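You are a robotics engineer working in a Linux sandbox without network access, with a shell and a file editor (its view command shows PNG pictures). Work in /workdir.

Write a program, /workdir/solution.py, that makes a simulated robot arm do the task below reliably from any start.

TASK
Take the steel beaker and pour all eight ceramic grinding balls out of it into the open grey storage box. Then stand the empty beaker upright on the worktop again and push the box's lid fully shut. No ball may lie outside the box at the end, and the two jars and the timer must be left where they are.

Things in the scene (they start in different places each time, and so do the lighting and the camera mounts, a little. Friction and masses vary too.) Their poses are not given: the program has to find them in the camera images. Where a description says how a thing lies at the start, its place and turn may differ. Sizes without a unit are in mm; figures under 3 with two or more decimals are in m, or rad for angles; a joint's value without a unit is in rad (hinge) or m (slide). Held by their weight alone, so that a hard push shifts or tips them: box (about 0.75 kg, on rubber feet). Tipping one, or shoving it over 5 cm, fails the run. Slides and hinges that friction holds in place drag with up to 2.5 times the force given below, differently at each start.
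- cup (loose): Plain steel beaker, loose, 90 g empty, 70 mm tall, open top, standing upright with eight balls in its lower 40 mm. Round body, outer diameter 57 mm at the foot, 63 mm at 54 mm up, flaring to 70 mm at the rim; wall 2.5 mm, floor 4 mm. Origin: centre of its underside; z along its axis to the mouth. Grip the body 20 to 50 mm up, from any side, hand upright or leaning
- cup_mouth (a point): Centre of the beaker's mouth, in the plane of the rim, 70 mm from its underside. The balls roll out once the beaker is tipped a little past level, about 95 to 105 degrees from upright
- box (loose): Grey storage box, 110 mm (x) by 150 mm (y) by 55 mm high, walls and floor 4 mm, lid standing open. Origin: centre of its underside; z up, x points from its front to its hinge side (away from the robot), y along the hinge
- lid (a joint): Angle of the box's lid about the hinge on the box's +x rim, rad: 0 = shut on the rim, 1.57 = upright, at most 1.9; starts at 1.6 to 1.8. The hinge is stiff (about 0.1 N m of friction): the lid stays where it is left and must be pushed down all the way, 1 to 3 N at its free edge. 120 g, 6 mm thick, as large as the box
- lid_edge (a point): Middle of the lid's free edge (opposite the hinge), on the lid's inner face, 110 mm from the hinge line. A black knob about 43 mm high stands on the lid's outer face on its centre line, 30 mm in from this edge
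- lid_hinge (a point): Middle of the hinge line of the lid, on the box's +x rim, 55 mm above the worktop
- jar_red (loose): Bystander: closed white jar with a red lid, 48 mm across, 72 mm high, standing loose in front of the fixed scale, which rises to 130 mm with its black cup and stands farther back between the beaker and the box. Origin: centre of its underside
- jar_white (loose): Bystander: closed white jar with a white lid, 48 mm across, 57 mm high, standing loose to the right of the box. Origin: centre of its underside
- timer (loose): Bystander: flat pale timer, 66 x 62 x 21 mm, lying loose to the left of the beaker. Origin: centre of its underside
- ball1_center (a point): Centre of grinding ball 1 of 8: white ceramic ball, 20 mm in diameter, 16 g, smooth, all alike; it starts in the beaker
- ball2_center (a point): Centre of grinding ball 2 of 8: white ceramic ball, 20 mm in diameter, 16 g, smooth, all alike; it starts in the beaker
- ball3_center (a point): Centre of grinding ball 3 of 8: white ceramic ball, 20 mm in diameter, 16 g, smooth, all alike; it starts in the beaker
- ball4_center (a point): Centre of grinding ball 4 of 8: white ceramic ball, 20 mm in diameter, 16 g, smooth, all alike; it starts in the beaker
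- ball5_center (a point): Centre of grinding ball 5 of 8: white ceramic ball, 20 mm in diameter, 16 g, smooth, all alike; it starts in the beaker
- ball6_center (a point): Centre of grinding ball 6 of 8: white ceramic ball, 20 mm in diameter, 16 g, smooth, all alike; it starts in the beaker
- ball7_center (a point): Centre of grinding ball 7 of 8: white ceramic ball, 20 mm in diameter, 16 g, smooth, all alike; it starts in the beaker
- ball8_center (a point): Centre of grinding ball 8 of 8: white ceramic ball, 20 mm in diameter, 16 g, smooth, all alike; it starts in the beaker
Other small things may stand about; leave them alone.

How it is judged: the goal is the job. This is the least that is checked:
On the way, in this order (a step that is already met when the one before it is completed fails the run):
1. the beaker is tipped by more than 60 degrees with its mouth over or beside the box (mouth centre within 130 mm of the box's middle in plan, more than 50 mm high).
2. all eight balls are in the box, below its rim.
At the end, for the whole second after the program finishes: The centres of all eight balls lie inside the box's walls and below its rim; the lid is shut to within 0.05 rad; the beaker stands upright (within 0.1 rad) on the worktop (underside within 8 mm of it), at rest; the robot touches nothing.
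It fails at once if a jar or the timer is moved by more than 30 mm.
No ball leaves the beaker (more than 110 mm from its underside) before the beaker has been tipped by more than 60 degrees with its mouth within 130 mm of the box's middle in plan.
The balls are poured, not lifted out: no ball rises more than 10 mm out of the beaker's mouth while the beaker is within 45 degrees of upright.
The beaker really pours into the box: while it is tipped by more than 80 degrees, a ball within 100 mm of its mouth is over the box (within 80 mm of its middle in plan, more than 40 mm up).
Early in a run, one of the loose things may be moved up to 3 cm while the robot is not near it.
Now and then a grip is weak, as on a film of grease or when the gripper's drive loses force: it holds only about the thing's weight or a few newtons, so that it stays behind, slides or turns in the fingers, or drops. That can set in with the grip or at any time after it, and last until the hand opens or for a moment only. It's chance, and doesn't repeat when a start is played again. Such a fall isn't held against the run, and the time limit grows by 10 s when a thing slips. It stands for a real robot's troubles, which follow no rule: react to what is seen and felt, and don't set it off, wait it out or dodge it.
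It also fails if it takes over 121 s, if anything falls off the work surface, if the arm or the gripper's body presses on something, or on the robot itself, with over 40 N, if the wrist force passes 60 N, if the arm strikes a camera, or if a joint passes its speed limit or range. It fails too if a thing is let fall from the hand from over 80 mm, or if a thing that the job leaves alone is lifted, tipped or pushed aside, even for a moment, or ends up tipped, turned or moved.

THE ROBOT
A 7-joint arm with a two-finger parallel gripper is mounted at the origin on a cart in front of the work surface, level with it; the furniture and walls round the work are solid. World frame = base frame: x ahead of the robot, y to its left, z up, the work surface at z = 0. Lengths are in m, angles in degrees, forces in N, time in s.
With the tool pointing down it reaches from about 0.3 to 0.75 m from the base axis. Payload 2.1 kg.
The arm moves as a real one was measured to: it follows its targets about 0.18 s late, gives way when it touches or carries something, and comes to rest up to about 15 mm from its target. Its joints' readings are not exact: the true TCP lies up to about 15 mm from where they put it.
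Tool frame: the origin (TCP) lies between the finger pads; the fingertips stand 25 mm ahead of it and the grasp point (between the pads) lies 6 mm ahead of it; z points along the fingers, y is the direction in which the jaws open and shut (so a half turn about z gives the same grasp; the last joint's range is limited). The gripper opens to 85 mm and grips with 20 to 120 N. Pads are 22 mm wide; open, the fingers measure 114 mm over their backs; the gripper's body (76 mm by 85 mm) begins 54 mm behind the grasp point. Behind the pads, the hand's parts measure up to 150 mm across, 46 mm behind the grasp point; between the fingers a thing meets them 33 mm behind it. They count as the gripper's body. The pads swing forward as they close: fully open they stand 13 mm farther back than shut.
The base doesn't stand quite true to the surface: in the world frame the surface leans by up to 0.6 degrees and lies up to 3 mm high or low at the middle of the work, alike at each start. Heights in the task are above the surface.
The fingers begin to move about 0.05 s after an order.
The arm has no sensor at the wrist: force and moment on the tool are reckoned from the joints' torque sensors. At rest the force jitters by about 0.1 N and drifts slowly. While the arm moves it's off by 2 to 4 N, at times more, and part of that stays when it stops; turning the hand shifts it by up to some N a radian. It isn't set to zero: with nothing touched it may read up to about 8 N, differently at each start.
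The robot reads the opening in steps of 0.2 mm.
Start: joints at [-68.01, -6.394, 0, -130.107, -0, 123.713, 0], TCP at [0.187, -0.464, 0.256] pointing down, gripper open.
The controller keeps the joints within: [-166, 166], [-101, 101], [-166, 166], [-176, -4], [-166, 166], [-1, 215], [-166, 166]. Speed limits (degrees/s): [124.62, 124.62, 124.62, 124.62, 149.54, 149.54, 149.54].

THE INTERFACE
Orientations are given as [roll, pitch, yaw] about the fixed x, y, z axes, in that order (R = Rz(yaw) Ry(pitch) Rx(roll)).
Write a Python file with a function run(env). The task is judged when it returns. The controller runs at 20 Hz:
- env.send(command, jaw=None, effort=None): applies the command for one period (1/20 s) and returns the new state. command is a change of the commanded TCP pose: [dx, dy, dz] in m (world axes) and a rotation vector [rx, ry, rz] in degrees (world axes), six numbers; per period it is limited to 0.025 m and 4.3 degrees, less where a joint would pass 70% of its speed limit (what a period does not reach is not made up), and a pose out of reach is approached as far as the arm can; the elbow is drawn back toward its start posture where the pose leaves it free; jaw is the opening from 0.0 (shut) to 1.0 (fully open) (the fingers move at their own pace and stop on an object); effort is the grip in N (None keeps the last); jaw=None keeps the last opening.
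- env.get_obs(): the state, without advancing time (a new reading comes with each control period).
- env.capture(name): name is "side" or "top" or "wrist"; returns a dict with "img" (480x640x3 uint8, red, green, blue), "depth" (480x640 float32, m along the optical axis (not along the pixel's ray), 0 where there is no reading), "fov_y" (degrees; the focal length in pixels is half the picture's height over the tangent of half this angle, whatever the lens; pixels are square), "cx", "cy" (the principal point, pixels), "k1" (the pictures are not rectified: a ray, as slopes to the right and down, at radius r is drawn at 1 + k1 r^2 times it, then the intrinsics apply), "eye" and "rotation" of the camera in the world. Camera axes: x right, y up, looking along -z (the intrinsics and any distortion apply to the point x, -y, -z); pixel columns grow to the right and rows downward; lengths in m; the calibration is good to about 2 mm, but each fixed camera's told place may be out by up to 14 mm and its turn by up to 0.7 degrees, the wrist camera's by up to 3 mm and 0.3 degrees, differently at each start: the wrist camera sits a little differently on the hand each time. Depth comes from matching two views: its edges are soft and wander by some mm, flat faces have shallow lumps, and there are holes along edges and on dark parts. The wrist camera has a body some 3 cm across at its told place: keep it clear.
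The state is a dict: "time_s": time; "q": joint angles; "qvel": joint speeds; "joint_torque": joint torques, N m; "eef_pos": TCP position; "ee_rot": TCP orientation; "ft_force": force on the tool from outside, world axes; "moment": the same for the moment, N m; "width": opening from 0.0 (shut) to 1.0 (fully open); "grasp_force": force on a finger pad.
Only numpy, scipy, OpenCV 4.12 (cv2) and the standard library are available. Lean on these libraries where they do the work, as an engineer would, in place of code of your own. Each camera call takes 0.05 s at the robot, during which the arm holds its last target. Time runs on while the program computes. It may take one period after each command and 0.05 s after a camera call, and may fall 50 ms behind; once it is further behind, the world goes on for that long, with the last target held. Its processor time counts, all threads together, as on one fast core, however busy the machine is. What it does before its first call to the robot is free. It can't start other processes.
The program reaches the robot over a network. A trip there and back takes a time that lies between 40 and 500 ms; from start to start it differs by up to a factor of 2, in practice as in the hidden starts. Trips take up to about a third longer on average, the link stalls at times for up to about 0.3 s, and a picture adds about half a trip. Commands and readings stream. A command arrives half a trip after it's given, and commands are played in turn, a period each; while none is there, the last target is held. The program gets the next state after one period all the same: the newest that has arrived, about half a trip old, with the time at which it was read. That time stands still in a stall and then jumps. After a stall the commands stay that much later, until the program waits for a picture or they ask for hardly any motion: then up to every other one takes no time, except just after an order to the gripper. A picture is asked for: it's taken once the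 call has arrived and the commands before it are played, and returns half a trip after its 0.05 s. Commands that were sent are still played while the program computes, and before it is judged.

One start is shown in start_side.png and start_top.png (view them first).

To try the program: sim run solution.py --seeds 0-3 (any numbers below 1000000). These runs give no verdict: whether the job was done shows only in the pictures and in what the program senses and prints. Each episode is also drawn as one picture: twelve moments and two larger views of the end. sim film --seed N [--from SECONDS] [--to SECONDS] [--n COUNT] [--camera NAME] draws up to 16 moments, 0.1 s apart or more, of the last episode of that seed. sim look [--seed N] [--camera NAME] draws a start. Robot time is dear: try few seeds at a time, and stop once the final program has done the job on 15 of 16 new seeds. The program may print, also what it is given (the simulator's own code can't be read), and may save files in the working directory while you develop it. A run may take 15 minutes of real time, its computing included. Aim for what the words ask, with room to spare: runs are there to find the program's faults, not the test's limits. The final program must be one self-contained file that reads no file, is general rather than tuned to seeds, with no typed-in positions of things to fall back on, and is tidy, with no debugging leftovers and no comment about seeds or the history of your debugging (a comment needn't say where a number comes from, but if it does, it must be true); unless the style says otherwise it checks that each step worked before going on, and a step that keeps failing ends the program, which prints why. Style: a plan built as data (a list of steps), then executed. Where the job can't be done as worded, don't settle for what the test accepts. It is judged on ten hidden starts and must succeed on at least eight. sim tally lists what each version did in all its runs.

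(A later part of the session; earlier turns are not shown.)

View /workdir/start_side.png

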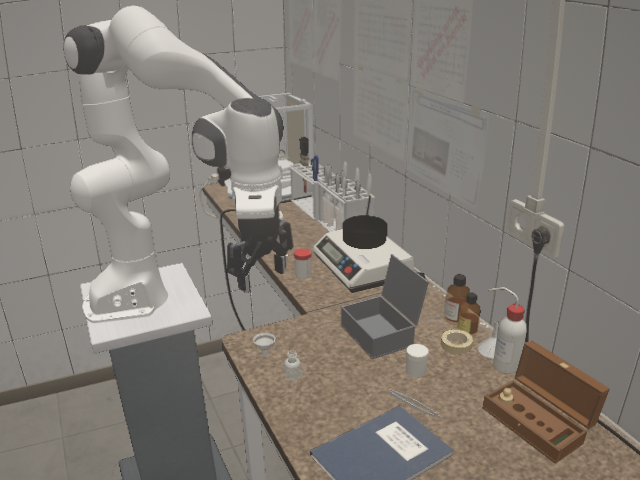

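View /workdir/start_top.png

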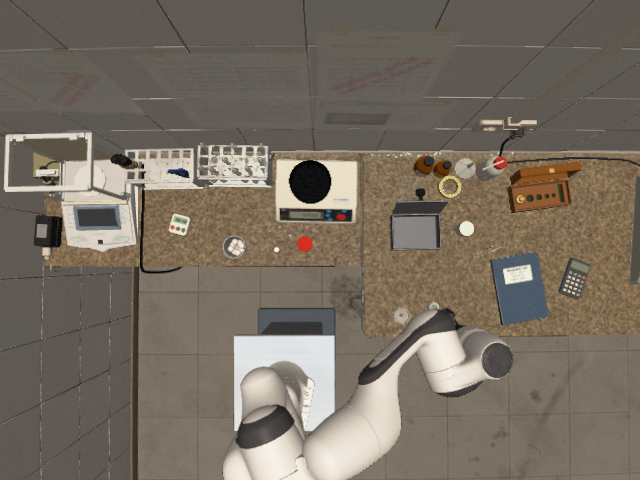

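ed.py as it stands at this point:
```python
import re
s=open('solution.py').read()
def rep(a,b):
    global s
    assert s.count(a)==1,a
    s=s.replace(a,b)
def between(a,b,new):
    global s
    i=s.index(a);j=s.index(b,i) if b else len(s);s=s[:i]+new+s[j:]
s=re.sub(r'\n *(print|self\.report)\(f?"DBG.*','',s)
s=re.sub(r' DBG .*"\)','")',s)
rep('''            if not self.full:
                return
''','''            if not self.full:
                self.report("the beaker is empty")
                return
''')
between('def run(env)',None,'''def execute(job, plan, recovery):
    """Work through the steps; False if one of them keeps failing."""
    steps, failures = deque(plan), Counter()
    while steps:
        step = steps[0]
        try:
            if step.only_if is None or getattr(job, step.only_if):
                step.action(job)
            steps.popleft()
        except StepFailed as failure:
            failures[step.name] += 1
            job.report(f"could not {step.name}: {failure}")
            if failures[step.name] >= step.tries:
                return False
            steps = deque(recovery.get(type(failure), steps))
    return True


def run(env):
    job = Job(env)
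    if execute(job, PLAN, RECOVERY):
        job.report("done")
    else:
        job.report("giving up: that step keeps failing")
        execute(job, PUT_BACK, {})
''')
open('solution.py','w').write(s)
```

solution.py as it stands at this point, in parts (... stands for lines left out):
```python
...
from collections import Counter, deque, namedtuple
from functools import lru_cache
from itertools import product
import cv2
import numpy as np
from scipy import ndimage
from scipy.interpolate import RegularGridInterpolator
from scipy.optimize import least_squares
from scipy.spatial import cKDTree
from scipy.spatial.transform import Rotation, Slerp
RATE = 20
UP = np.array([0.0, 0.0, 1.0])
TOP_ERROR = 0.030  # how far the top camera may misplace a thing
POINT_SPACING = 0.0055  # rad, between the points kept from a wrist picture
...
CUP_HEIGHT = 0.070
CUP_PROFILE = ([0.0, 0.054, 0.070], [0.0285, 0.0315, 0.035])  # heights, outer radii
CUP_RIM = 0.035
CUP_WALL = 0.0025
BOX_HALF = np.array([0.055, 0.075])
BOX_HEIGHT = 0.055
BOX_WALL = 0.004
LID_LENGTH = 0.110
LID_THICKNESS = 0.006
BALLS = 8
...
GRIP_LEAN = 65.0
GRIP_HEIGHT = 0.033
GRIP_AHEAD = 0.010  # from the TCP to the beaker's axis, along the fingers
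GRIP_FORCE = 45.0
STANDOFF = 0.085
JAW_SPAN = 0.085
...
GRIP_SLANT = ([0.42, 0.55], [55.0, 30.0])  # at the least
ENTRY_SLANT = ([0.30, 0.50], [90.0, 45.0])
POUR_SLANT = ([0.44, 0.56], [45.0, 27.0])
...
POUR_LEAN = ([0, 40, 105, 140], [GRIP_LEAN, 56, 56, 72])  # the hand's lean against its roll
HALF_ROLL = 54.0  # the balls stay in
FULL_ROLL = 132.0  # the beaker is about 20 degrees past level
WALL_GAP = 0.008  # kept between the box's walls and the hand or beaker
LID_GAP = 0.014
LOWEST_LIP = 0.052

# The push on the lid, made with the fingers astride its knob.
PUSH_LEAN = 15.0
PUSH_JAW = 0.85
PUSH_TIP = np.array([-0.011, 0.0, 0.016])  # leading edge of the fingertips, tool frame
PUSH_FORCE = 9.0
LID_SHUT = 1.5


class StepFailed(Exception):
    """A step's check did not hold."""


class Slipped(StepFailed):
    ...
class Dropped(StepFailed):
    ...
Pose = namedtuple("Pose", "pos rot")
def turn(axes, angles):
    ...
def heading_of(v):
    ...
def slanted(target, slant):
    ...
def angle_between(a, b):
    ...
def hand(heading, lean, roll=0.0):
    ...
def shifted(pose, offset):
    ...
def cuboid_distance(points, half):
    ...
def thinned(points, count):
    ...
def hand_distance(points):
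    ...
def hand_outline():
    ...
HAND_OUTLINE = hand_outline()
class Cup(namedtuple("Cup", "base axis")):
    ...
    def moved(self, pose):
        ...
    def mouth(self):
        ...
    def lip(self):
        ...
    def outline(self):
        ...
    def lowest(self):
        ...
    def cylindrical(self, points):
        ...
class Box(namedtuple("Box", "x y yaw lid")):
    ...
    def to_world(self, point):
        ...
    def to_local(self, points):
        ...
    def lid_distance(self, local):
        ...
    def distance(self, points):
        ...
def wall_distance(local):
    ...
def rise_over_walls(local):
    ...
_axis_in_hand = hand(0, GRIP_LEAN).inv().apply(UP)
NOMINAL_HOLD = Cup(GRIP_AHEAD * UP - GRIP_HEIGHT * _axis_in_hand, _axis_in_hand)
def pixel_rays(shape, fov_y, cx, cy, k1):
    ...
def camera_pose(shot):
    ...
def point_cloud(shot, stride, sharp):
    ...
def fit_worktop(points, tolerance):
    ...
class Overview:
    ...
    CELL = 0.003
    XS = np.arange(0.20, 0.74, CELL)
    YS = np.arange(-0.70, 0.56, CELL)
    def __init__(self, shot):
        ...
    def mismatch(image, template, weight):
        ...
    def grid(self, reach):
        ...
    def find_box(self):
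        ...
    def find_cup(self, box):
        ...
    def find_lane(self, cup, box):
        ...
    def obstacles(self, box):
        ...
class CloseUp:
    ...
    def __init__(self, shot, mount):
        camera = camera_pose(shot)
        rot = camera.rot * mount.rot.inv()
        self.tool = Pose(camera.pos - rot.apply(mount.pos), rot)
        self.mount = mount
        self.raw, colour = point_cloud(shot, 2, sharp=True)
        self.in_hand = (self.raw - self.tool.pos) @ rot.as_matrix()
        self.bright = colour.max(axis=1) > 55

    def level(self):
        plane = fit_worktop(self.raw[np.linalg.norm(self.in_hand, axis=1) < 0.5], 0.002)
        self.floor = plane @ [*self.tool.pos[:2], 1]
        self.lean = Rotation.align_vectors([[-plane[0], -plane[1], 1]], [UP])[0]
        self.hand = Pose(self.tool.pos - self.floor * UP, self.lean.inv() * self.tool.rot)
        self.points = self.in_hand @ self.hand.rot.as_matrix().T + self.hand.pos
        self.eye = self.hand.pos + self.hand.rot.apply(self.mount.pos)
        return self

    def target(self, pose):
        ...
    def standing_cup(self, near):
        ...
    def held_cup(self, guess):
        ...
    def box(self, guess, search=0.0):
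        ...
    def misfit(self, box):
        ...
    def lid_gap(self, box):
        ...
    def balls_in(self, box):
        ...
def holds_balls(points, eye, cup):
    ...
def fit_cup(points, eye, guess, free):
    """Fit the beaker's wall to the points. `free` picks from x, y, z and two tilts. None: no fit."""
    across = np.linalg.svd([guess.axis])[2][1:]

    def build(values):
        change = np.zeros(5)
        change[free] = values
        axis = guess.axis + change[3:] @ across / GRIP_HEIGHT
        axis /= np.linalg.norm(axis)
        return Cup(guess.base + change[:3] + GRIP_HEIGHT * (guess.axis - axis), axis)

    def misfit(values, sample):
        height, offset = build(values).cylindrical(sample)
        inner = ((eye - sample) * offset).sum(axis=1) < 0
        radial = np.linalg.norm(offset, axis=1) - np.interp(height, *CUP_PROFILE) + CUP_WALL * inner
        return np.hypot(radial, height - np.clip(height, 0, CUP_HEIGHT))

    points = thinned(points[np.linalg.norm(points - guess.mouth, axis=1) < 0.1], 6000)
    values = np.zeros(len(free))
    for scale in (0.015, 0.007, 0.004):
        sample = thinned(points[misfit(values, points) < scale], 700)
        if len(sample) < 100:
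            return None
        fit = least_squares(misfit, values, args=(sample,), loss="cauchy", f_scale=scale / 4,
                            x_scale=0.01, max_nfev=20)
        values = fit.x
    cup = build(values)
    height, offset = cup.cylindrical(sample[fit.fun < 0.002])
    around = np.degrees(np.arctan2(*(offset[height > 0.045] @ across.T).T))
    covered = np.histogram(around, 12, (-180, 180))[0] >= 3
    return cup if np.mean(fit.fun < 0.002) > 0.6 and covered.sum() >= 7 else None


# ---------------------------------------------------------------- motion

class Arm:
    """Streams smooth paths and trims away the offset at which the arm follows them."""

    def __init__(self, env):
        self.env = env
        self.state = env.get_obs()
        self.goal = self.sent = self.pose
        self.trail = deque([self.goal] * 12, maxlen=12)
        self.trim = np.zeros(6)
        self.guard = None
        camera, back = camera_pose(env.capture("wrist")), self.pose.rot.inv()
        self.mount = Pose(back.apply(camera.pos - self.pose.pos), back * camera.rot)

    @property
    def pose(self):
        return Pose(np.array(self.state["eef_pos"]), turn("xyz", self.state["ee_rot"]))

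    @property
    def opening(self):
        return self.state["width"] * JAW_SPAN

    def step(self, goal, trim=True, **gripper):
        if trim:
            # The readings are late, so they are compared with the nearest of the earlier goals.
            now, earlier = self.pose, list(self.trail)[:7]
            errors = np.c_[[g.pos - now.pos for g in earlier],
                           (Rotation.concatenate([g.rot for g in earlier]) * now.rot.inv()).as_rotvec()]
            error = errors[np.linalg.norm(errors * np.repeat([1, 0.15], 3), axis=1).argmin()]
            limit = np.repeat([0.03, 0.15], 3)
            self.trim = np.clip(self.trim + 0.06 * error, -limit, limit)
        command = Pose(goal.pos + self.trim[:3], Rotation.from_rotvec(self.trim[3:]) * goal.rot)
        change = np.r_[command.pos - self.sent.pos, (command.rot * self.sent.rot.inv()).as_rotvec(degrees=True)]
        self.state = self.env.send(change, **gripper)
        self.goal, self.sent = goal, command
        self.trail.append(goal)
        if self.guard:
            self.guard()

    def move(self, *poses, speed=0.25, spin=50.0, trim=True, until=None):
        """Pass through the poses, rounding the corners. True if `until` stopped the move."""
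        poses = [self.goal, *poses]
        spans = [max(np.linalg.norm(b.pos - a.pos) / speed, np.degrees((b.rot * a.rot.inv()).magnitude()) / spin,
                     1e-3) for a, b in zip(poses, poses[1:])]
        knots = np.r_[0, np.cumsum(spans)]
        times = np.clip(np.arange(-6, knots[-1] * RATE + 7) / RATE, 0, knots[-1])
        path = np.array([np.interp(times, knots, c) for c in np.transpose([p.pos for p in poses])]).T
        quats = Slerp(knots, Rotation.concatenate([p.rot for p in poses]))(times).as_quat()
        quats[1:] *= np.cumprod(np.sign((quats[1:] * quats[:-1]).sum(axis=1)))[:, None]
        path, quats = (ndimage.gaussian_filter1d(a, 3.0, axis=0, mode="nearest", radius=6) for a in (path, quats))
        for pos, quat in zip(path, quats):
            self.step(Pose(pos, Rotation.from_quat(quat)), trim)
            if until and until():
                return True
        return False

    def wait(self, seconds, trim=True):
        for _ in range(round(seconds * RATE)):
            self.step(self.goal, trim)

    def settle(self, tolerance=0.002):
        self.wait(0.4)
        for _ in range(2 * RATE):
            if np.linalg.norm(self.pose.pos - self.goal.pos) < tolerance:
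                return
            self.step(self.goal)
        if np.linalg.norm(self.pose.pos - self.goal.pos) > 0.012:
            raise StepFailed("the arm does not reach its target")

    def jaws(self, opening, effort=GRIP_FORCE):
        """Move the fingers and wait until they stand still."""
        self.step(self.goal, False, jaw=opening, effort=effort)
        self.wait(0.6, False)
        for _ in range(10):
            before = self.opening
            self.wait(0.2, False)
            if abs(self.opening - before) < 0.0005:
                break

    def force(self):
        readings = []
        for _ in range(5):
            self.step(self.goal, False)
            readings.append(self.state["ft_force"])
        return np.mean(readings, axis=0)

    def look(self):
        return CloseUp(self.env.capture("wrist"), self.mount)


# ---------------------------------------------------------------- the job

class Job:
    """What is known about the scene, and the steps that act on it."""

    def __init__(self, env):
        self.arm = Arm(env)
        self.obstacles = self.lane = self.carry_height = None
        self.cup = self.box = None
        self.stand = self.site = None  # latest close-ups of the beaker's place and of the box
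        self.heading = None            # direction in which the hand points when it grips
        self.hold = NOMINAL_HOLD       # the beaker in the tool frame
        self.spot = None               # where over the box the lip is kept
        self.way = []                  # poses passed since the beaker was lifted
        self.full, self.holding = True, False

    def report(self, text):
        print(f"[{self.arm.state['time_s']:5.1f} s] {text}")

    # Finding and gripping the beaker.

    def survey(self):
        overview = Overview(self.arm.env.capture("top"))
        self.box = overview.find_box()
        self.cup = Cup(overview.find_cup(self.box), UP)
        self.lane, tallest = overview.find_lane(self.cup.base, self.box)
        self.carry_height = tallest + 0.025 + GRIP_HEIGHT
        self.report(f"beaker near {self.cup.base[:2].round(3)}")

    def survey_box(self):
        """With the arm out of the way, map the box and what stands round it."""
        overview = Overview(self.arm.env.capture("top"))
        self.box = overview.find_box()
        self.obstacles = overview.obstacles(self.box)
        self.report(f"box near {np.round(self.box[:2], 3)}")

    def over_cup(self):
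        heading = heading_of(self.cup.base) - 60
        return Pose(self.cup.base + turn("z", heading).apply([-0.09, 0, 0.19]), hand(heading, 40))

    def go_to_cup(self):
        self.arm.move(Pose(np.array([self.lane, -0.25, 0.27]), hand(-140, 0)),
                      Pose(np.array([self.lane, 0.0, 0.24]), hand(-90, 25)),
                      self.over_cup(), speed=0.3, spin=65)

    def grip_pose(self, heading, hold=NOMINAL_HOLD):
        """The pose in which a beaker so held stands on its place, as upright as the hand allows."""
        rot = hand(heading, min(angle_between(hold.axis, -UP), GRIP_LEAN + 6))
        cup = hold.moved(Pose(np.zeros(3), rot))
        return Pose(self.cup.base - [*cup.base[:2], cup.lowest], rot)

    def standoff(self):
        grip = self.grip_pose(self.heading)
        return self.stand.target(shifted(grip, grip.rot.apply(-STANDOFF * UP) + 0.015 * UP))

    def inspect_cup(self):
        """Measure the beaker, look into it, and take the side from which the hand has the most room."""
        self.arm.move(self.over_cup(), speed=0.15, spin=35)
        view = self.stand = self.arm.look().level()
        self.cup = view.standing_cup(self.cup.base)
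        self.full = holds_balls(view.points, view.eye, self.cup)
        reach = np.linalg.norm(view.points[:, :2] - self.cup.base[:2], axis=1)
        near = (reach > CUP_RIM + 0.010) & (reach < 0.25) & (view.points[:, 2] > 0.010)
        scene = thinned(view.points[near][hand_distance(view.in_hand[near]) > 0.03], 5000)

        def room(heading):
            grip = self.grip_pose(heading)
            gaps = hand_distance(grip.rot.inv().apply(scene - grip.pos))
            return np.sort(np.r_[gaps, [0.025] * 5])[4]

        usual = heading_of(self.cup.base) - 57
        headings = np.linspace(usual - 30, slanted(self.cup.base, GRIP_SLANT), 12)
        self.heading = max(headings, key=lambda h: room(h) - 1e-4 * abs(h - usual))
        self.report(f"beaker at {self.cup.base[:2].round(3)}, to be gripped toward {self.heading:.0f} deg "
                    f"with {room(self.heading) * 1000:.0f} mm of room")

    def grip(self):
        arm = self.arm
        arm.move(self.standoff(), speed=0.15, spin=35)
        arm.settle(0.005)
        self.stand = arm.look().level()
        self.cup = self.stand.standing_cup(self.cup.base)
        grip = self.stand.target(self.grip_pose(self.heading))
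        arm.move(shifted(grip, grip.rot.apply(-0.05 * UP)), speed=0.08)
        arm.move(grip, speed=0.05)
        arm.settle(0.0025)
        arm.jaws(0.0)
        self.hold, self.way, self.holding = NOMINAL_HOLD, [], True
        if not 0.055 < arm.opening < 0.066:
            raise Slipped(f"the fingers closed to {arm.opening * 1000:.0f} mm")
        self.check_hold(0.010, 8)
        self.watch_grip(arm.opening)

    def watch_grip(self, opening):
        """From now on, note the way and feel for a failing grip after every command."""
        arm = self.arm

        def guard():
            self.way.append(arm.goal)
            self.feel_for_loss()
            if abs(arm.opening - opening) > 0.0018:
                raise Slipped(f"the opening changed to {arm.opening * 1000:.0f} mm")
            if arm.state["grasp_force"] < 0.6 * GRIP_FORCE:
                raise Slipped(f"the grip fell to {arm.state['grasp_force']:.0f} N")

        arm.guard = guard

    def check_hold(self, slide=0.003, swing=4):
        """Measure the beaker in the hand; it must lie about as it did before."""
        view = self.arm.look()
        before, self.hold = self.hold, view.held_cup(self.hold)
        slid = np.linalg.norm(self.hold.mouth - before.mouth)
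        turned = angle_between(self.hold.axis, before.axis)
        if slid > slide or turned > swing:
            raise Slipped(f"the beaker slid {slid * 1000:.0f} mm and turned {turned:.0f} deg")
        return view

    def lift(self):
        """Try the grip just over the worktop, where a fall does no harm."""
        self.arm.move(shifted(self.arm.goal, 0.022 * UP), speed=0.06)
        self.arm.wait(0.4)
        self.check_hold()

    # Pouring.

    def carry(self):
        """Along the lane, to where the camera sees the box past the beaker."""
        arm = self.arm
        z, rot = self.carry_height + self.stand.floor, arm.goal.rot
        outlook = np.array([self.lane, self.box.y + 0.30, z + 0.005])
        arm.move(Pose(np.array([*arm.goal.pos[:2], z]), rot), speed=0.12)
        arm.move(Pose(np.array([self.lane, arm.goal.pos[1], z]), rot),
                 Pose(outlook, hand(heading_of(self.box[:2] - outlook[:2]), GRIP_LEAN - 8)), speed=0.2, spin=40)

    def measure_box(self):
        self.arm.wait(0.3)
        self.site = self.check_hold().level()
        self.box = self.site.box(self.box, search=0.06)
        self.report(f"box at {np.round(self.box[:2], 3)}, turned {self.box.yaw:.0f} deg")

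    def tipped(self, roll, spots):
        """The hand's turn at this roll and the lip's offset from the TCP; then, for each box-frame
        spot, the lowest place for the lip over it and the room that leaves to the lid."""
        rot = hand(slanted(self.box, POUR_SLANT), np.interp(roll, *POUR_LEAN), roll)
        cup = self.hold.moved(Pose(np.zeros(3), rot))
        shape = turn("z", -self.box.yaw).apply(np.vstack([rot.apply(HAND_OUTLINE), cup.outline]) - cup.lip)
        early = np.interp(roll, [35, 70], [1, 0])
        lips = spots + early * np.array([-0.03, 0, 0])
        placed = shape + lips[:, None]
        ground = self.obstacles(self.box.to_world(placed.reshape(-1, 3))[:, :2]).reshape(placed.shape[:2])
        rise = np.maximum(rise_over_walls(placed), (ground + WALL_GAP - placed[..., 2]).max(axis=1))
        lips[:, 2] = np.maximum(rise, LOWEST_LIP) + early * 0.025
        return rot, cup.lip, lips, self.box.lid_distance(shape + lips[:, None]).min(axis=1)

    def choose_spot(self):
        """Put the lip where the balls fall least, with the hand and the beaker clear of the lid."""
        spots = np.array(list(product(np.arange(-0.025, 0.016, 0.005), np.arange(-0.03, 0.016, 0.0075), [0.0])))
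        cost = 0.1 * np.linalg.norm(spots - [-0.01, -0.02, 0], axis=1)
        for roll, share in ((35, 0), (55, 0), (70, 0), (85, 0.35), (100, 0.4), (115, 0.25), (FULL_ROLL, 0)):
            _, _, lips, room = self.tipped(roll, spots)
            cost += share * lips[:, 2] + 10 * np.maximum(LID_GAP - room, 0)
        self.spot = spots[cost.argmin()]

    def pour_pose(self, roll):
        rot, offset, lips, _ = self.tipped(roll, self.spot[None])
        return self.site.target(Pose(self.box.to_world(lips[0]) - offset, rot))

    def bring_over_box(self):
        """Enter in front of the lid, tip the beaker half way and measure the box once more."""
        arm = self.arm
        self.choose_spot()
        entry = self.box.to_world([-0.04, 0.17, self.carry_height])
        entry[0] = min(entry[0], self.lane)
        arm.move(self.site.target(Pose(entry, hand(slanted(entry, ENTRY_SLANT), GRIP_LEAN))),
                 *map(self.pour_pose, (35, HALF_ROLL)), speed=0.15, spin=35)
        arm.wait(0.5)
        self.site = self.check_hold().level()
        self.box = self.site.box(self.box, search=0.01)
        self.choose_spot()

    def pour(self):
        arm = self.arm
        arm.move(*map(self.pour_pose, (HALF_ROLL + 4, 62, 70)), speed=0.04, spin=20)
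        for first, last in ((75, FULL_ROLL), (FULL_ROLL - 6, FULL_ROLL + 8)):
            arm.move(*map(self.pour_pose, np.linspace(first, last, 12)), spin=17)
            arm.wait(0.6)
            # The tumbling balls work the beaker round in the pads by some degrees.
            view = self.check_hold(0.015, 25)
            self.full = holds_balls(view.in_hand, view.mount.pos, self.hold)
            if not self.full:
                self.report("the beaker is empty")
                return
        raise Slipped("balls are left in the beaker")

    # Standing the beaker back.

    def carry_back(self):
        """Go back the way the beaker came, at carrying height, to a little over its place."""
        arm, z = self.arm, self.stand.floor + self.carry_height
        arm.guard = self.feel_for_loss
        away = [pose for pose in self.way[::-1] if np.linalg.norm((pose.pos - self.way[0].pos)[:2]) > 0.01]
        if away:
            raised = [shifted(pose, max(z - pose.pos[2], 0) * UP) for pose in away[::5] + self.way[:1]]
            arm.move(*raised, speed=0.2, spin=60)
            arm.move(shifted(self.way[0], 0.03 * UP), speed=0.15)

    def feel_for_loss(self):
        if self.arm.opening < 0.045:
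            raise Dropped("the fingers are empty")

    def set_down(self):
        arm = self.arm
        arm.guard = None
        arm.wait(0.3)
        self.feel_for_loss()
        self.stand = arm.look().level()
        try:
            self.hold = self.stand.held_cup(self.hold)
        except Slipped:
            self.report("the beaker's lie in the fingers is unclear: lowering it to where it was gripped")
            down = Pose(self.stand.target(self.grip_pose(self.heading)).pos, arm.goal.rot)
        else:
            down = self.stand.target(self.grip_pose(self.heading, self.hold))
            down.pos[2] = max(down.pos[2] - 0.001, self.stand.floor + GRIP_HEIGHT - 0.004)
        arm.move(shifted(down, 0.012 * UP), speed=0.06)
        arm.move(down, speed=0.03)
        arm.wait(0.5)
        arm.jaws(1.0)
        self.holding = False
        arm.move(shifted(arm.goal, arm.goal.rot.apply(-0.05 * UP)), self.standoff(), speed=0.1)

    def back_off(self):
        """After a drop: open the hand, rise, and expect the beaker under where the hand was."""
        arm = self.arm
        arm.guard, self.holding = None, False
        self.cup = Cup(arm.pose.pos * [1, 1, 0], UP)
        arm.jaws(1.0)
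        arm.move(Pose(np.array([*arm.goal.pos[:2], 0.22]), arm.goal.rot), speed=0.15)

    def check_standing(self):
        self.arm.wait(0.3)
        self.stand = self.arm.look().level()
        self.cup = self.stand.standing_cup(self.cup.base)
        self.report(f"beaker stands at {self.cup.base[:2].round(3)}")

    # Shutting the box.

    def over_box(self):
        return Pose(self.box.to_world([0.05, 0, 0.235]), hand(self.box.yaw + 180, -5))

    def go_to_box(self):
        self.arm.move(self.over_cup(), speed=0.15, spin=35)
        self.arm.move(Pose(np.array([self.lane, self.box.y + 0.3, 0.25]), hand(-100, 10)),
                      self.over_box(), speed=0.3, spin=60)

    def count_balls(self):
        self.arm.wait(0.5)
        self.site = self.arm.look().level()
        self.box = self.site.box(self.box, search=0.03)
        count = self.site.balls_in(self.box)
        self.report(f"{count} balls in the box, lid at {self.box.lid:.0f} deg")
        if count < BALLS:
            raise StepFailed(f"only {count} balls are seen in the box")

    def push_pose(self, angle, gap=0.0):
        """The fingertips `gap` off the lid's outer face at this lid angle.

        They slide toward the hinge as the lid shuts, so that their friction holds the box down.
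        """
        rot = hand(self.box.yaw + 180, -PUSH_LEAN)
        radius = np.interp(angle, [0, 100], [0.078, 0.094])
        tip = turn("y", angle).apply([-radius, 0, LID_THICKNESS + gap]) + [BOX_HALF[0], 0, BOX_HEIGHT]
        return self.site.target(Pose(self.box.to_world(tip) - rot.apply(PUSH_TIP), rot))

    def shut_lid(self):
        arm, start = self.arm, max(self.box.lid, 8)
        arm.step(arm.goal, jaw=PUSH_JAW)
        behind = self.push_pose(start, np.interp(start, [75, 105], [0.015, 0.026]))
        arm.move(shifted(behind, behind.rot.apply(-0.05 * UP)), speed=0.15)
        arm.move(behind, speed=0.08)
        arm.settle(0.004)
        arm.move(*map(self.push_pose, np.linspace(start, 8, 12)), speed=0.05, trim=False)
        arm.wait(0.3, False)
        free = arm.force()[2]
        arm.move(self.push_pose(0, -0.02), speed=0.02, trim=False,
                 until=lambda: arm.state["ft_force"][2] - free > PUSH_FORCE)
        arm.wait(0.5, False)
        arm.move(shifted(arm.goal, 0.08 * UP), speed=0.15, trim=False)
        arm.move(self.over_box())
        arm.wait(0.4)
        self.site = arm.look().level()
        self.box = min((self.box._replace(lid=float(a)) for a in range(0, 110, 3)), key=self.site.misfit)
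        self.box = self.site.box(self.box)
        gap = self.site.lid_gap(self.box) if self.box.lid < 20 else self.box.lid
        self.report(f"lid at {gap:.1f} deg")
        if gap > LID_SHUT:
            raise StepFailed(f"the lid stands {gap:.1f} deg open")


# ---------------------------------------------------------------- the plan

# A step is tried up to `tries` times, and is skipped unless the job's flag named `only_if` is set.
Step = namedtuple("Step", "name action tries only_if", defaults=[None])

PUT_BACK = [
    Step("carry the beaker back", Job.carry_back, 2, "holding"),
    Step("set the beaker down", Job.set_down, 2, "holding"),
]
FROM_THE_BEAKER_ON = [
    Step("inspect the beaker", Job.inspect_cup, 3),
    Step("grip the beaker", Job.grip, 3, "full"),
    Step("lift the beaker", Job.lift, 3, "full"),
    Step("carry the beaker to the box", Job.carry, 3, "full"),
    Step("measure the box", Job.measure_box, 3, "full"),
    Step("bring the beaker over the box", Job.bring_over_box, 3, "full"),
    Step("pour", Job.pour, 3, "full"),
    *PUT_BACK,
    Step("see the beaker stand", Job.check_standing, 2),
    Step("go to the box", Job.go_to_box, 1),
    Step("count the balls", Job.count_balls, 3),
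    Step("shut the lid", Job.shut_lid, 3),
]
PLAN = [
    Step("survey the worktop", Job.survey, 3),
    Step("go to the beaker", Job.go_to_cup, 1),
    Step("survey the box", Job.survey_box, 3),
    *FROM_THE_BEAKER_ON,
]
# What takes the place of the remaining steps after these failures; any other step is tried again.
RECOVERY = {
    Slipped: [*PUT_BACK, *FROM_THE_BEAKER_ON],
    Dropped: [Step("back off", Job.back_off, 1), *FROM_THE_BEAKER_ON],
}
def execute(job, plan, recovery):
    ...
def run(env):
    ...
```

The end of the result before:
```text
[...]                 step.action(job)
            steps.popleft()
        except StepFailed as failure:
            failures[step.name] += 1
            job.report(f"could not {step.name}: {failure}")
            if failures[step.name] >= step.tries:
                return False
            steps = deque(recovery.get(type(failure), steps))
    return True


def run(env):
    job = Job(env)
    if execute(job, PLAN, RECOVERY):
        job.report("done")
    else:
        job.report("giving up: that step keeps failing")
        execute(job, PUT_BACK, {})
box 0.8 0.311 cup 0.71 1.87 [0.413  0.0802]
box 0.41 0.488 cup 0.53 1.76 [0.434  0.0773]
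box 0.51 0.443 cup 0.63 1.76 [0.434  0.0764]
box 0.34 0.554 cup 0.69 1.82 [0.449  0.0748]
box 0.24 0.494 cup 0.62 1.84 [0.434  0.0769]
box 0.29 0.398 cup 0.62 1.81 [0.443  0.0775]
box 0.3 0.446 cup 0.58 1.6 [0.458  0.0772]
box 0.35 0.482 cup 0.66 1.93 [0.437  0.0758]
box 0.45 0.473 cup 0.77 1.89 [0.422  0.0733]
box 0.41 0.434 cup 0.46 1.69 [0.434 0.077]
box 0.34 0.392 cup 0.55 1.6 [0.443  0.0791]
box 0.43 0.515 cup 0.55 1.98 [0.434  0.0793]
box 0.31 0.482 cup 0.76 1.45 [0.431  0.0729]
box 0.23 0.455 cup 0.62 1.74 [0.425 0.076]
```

```bash
cd /workdir; cat > ed.py <<'E'
s=open('solution.py').read()
def rep(a,b):
    global s
    assert s.count(a)==1,a
    s=s.replace(a,b)
def between(a,b,new):
    global s
    i=s.index(a);j=s.index(b,i) if b else len(s);s=s[:i]+new+s[j:]
between('    def survey(self)','    def over_cup','''    def clear_view(self):
        """Swing the arm out of the top camera's view of the worktop."""
        self.arm.move(Pose(turn("z", -12).apply(self.arm.goal.pos), hand(165, 0)), spin=65)
        self.arm.wait(0.2)

    def survey(self):
        overview = Overview(self.arm.env.capture("top"))
        self.box = overview.find_box()
        self.cup = Cup(overview.find_cup(self.box), UP)
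        self.obstacles = overview.obstacles(self.box)
        self.lane, tallest = overview.find_lane(self.cup.base, self.box)
        self.carry_height = tallest + 0.025 + GRIP_HEIGHT
        self.report(f"beaker near {self.cup.base[:2].round(3)}, box near {np.round(self.box[:2], 3)}")

''')
rep('''    Step("survey the box", Job.survey_box, 3),
''','')
rep('''    Step("survey the worktop"''','''    Step("clear the view", Job.clear_view, 1),
    Step("survey the worktop"''')
rep('''        self.bright = colour.max(axis=1) > 55

    def level(self):
''','''        self.bright = colour.max(axis=1) > 55  # not the black hand
        self.floor = self.lean = self.points = self.eye = None

    def level(self):
        """Take the worktop in this picture as the reference for level and height."""
''')
rep('''        self.hand = Pose(self.tool.pos - self.floor * UP, self.lean.inv() * self.tool.rot)
        self.points = self.in_hand @ self.hand.rot.as_matrix().T + self.hand.pos
        self.eye = self.hand.pos + self.hand.rot.apply(self.mount.pos)
''','''        pos, rot = self.tool.pos - self.floor * UP, self.lean.inv() * self.tool.rot
        self.points = self.in_hand @ rot.as_matrix().T + pos
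        self.eye = pos + rot.apply(self.mount.pos)
''')
rep('''most room."""
        self.arm.move(self.over_cup(), speed=0.15, spin=35)
''','''most room."""
        self.arm.move(self.over_cup(), speed=0.15, spin=35)
''')
rep('LID_SHUT = 1.5','LID_SHUT = 1.5  # the largest lid angle that is taken as shut')
open('solution.py','w').write(s)
E
python3 ed.py; sed -n 345,615p solution.py; python3 -m pyflakes solution.py; sim run solution.py --seeds 100-103
```

```text
        self.in_hand = (self.raw - self.tool.pos) @ rot.as_matrix()
        self.bright = colour.max(axis=1) > 55  # not the black hand
        self.floor = self.lean = self.points = self.eye = None

    def level(self):
        """Take the worktop in this picture as the reference for level and height."""
        plane = fit_worktop(self.raw[np.linalg.norm(self.in_hand, axis=1) < 0.5], 0.002)
        self.floor = plane @ [*self.tool.pos[:2], 1]
        self.lean = Rotation.align_vectors([[-plane[0], -plane[1], 1]], [UP])[0]
        pos, rot = self.tool.pos - self.floor * UP, self.lean.inv() * self.tool.rot
        self.points = self.in_hand @ rot.as_matrix().T + pos
        self.eye = pos + rot.apply(self.mount.pos)
        return self

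    def target(self, pose):
        """The robot's coordinates of a pose given in this picture's levelled coordinates."""
        return Pose(pose.pos + self.floor * UP, self.lean * pose.rot)

    def standing_cup(self, near):
        """The beaker that stands upright within some 5 cm of `near`."""
        wall = self.points[(self.points[:, 2] > 0.012) & (self.points[:, 2] < CUP_HEIGHT)]
        wall = wall[np.linalg.norm(wall[:, :2] - near[:2], axis=1) < 0.1]
        sample = thinned(wall, 500)
        if len(sample) < 50:
            raise StepFailed("nothing stands where the beaker should be")
        centres = near[:2] + np.array(list(product(np.arange(-0.054, 0.055, 0.004), repeat=2)))
        off = (np.linalg.norm(sample[:, :2] - centres[:, None], axis=2)
               - np.interp(sample[:, 2], *CUP_PROFILE) + CUP_WALL / 2)
        guess = Cup(np.append(centres[(np.abs(off) < 0.004).sum(axis=1).argmax()], 0), UP)
        cup = fit_cup(wall, self.eye, guess, free=[0, 1])
        if cup is None:
            raise StepFailed("the thing in view is no upright beaker")
        return cup

    def held_cup(self, guess):
        """The beaker in the tool frame."""
        cup = fit_cup(self.in_hand[self.bright], self.mount.pos, guess, free=[0, 1, 2, 3, 4])
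        if cup is None:
            raise Slipped("the beaker is not between the fingers")
        return cup

    def box(self, guess, search=0.0):
        """The box, looked for up to `search` from the guess."""
        points = self.points[(self.points[:, 2] > 0.028) & (self.points[:, 2] < 0.175)
                             & (np.linalg.norm(self.in_hand, axis=1) > 0.075)]
        points = points[np.linalg.norm(points[:, :2] - guess[:2], axis=1) < 0.13 + search]
        if len(points) < 300:
            raise StepFailed("the box is not in view")
        sample, shifts = thinned(points, 300), np.arange(-search, search + 0.001, 0.01)
        box = min((guess._replace(x=guess.x + dx, y=guess.y + dy) for dx, dy in product(shifts, shifts)),
                  key=lambda b: np.minimum(np.abs(b.distance(sample)), 0.012).sum())
        for scale in (0.02, 0.006):
            sample = thinned(points[np.abs(box.distance(points)) < scale], 800)
            if len(sample) < 100:
                raise StepFailed("the thing in view is not the box")
            fit = least_squares(lambda v: Box(*v).distance(sample), box, loss="cauchy", f_scale=scale / 4,
                                x_scale=[1, 1, 600, 600], max_nfev=25)
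            box = Box(*fit.x)
        if np.mean(np.abs(fit.fun) < 0.003) < 0.7:
            raise StepFailed("the thing in view is not the box")
        return box

    def misfit(self, box):
        """How badly the raised points near the box agree with it."""
        points = thinned(self.points[self.points[:, 2] > 0.028], 3000)
        return np.minimum(np.abs(box.distance(points)), 0.008).sum()

    def lid_gap(self, box):
        """The lid's angle, from the slope of its outer face."""
        local = box.to_local(self.points)
        face = local[(cuboid_distance(local[:, :2], BOX_HALF) < -0.015) & (local[:, 2] > BOX_HEIGHT)]
        face = thinned(face[np.abs(box.distance(box.to_world(face))) < 0.005], 2000)
        if len(face) < 300:
            raise StepFailed("the lid is not in view")
        slope = np.linalg.lstsq(np.c_[face[:, :2], np.ones(len(face))], face[:, 2], rcond=None)[0][0]
        return np.degrees(np.arctan(-slope))

    def balls_in(self, box):
        """Count the balls' crowns on the floor of the box."""
        local = box.to_local(self.points)
        inside = (cuboid_distance(local[:, :2], BOX_HALF) < -0.010) & (np.abs(local[:, 2] - 0.025) < 0.005)
        crowns, count = local[inside, :2], 0
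        while len(crowns):
            crowd = cKDTree(crowns).query_ball_point(crowns, 0.006, return_length=True)
            if crowd.max() < 10:
                break
            crowns = crowns[np.linalg.norm(crowns - crowns[crowd.argmax()], axis=1) > 0.012]
            count += 1
        return count


def holds_balls(points, eye, cup):
    """Whether the points inside the beaker cover a fair part of a ball."""
    height, offset = cup.cylindrical(points)
    inside = (height > 0.012) & (height < 0.06) & (np.linalg.norm(offset, axis=1) < 0.021)
    spacing = np.linalg.norm(points[inside] - eye, axis=1) * POINT_SPACING
    return (spacing ** 2).sum() > 50e-6


def fit_cup(points, eye, guess, free):
    """Fit the beaker's wall to the points. `free` picks from x, y, z and two tilts. None: no fit."""
    across = np.linalg.svd([guess.axis])[2][1:]

    def build(values):
        change = np.zeros(5)
        change[free] = values
        axis = guess.axis + change[3:] @ across / GRIP_HEIGHT
        axis /= np.linalg.norm(axis)
        return Cup(guess.base + change[:3] + GRIP_HEIGHT * (guess.axis - axis), axis)

    def misfit(values, sample):
        height, offset = build(values).cylindrical(sample)
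        inner = ((eye - sample) * offset).sum(axis=1) < 0
        radial = np.linalg.norm(offset, axis=1) - np.interp(height, *CUP_PROFILE) + CUP_WALL * inner
        return np.hypot(radial, height - np.clip(height, 0, CUP_HEIGHT))

    points = thinned(points[np.linalg.norm(points - guess.mouth, axis=1) < 0.1], 6000)
    values = np.zeros(len(free))
    for scale in (0.015, 0.007, 0.004):
        sample = thinned(points[misfit(values, points) < scale], 700)
        if len(sample) < 100:
            return None
        fit = least_squares(misfit, values, args=(sample,), loss="cauchy", f_scale=scale / 4,
                            x_scale=0.01, max_nfev=20)
        values = fit.x
    cup = build(values)
    height, offset = cup.cylindrical(sample[fit.fun < 0.002])
    around = np.degrees(np.arctan2(*(offset[height > 0.045] @ across.T).T))
    covered = np.histogram(around, 12, (-180, 180))[0] >= 3
    return cup if np.mean(fit.fun < 0.002) > 0.6 and covered.sum() >= 7 else None


# ---------------------------------------------------------------- motion

class Arm:
    """Streams smooth paths and trims away the offset at which the arm follows them."""

    def __init__(self, env):
        self.env = env
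        self.state = env.get_obs()
        self.goal = self.sent = self.pose
        self.trail = deque([self.goal] * 12, maxlen=12)
        self.trim = np.zeros(6)
        self.guard = None
        camera, back = camera_pose(env.capture("wrist")), self.pose.rot.inv()
        self.mount = Pose(back.apply(camera.pos - self.pose.pos), back * camera.rot)

    @property
    def pose(self):
        return Pose(np.array(self.state["eef_pos"]), turn("xyz", self.state["ee_rot"]))

    @property
    def opening(self):
        return self.state["width"] * JAW_SPAN

    def step(self, goal, trim=True, **gripper):
        if trim:
            # The readings are late, so they are compared with the nearest of the earlier goals.
            now, earlier = self.pose, list(self.trail)[:7]
            errors = np.c_[[g.pos - now.pos for g in earlier],
                           (Rotation.concatenate([g.rot for g in earlier]) * now.rot.inv()).as_rotvec()]
            error = errors[np.linalg.norm(errors * np.repeat([1, 0.15], 3), axis=1).argmin()]
            limit = np.repeat([0.03, 0.15], 3)
            self.trim = np.clip(self.trim + 0.06 * error, -limit, limit)
        command = Pose(goal.pos + self.trim[:3], Rotation.from_rotvec(self.trim[3:]) * goal.rot)
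        change = np.r_[command.pos - self.sent.pos, (command.rot * self.sent.rot.inv()).as_rotvec(degrees=True)]
        self.state = self.env.send(change, **gripper)
        self.goal, self.sent = goal, command
        self.trail.append(goal)
        if self.guard:
            self.guard()

    def move(self, *poses, speed=0.25, spin=50.0, trim=True, until=None):
        """Pass through the poses, rounding the corners. True if `until` stopped the move."""
        poses = [self.goal, *poses]
        spans = [max(np.linalg.norm(b.pos - a.pos) / speed, np.degrees((b.rot * a.rot.inv()).magnitude()) / spin,
                     1e-3) for a, b in zip(poses, poses[1:])]
        knots = np.r_[0, np.cumsum(spans)]
        times = np.clip(np.arange(-6, knots[-1] * RATE + 7) / RATE, 0, knots[-1])
        path = np.array([np.interp(times, knots, c) for c in np.transpose([p.pos for p in poses])]).T
        quats = Slerp(knots, Rotation.concatenate([p.rot for p in poses]))(times).as_quat()
        quats[1:] *= np.cumprod(np.sign((quats[1:] * quats[:-1]).sum(axis=1)))[:, None]
        path, quats = (ndimage.gaussian_filter1d(a, 3.0, axis=0, mode="nearest", radius=6) for a in (path, quats))
        for pos, quat in zip(path, quats):
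            self.step(Pose(pos, Rotation.from_quat(quat)), trim)
            if until and until():
                return True
        return False

    def wait(self, seconds, trim=True):
        for _ in range(round(seconds * RATE)):
            self.step(self.goal, trim)

    def settle(self, tolerance=0.002):
        self.wait(0.4)
        for _ in range(2 * RATE):
            if np.linalg.norm(self.pose.pos - self.goal.pos) < tolerance:
                return
            self.step(self.goal)
        if np.linalg.norm(self.pose.pos - self.goal.pos) > 0.012:
            raise StepFailed("the arm does not reach its target")

    def jaws(self, opening, effort=GRIP_FORCE):
        """Move the fingers and wait until they stand still."""
        self.step(self.goal, False, jaw=opening, effort=effort)
        self.wait(0.6, False)
        for _ in range(10):
            before = self.opening
            self.wait(0.2, False)
            if abs(self.opening - before) < 0.0005:
                break

    def force(self):
        readings = []
        for _ in range(5):
            self.step(self.goal, False)
            readings.append(self.state["ft_force"])
        return np.mean(readings, axis=0)

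    def look(self):
        return CloseUp(self.env.capture("wrist"), self.mount)


# ---------------------------------------------------------------- the job

class Job:
    """What is known about the scene, and the steps that act on it."""

    def __init__(self, env):
        self.arm = Arm(env)
        self.obstacles = self.lane = self.carry_height = None
        self.cup = self.box = None
        self.stand = self.site = None  # latest close-ups of the beaker's place and of the box
        self.heading = None            # direction in which the hand points when it grips
        self.hold = NOMINAL_HOLD       # the beaker in the tool frame
        self.spot = None               # where over the box the lip is kept
        self.way = []                  # poses passed since the beaker was lifted
        self.full, self.holding = True, False

    def report(self, text):
        print(f"[{self.arm.state['time_s']:5.1f} s] {text}")

    # Finding and gripping the beaker.

    def clear_view(self):
        """Swing the arm out of the top camera's view of the worktop."""
        self.arm.move(Pose(turn("z", -12).apply(self.arm.goal.pos), hand(165, 0)), spin=65)
        self.arm.wait(0.2)

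    def survey(self):
        overview = Overview(self.arm.env.capture("top"))
        self.box = overview.find_box()
        self.cup = Cup(overview.find_cup(self.box), UP)
        self.obstacles = overview.obstacles(self.box)
        self.lane, tallest = overview.find_lane(self.cup.base, self.box)
        self.carry_height = tallest + 0.025 + GRIP_HEIGHT
        self.report(f"beaker near {self.cup.base[:2].round(3)}, box near {np.round(self.box[:2], 3)}")

    def over_cup(self):
        heading = heading_of(self.cup.base) - 60
        return Pose(self.cup.base + turn("z", heading).apply([-0.09, 0, 0.19]), hand(heading, 40))

    def go_to_cup(self):
        self.arm.move(Pose(np.array([self.lane, -0.25, 0.27]), hand(-140, 0)),
                      Pose(np.array([self.lane, 0.0, 0.24]), hand(-90, 25)),
                      self.over_cup(), speed=0.3, spin=65)

    def grip_pose(self, heading, hold=NOMINAL_HOLD):
        """The pose in which a beaker so held stands on its place, as upright as the hand allows."""
        rot = hand(heading, min(angle_between(hold.axis, -UP), GRIP_LEAN + 6))
        cup = hold.moved(Pose(np.zeros(3), rot))
seed 100: ran (65.78 s, 0.33 s of it while the program computed)
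  peaks (forces smoothed over 0.04 s; joint_speed as a share of its limit): {'wrist_N': 13.27, 'joint_speed': 0.52}
  printed:
    [  2.0 s] beaker near [0.488 0.107], box near [ 0.443 -0.427]
    [  7.0 s] beaker at [0.495 0.129], to be gripped toward -41 deg with 25 mm of room
    [ 20.8 s] box at [ 0.456 -0.376], turned -22 deg
    [ 31.8 s] the beaker is empty
    [ 44.7 s] beaker stands at [0.498 0.133]
    [ 50.6 s] 8 balls in the box, lid at 102 deg
    [ 63.8 s] lid at 0.1 deg
    [ 63.8 s] done
seed 101: ran (82.94 s, 0.28 s of it while the program computed)
  peaks (forces smoothed over 0.04 s; joint_speed as a share of its limit): {'wrist_N': 11.47, 'joint_speed': 0.52}
  printed:
    [  1.9 s] beaker near [0.512 0.248], box near [ 0.407 -0.487]
    [  7.1 s] beaker at [0.514 0.252], to be gripped toward -19 deg with 12 mm of room
    [ 15.0 s] could not grip the beaker: the beaker slid 10 mm and turned 5 deg
    [ 22.3 s] beaker at [0.515 0.254], to be gripped toward -19 deg with 11 mm of room
    [ 36.8 s] box at [ 0.385 -0.477], turned -1 deg
    [ 48.1 s] the beaker is empty
    [ 62.2 s] beaker stands at [0.516 0.259]
    [ 68.3 s] 8 balls in the box, lid at 95 deg
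    [ 81.1 s] lid at 0.0 deg
    [ 81.1 s] done
seed 102: ran (64.95 s, 0.15 s of it while the program computed)
  peaks (forces smoothed over 0.04 s; joint_speed as a share of its limit): {'wrist_N': 14.21, 'joint_speed': 0.51}
  printed:
    [  1.9 s] beaker near [0.512 0.188], box near [ 0.452 -0.442]
    [  6.8 s] beaker at [0.503 0.177], to be gripped toward -38 deg with 25 mm of room
    [ 19.9 s] box at [ 0.429 -0.45 ], turned -14 deg
    [ 31.1 s] the beaker is empty
    [ 44.5 s] beaker stands at [0.505 0.181]
    [ 50.3 s] 8 balls in the box, lid at 99 deg
    [ 63.2 s] lid at -0.0 deg
    [ 63.2 s] done
seed 103: ran (68.04 s, 0.2 s of it while the program computed)
  peaks (forces smoothed over 0.04 s; joint_speed as a share of its limit): {'wrist_N': 12.02, 'joint_speed': 0.52}
  printed:
    [  1.9 s] beaker near [0.419 0.266], box near [ 0.377 -0.445]
    [  7.3 s] beaker at [0.422 0.24 ], to be gripped toward -29 deg with 25 mm of room
    [ 21.3 s] box at [ 0.365 -0.465], turned 4 deg
    [ 33.3 s] the beaker is empty
    [ 47.2 s] beaker stands at [0.424 0.244]
    [ 53.1 s] 8 balls in the box, lid at 101 deg
    [ 66.1 s] lid at -0.1 deg
    [ 66.1 s] done
seed 100 drawn, picture: /workdir/pics/film_29_100.png
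seed 101 drawn, picture: /workdir/pics/film_29_101.png
seed 102 drawn, picture: /workdir/pics/film_29_102.png
seed 103 drawn, picture: /workdir/pics/film_29_103.png
4 run
```

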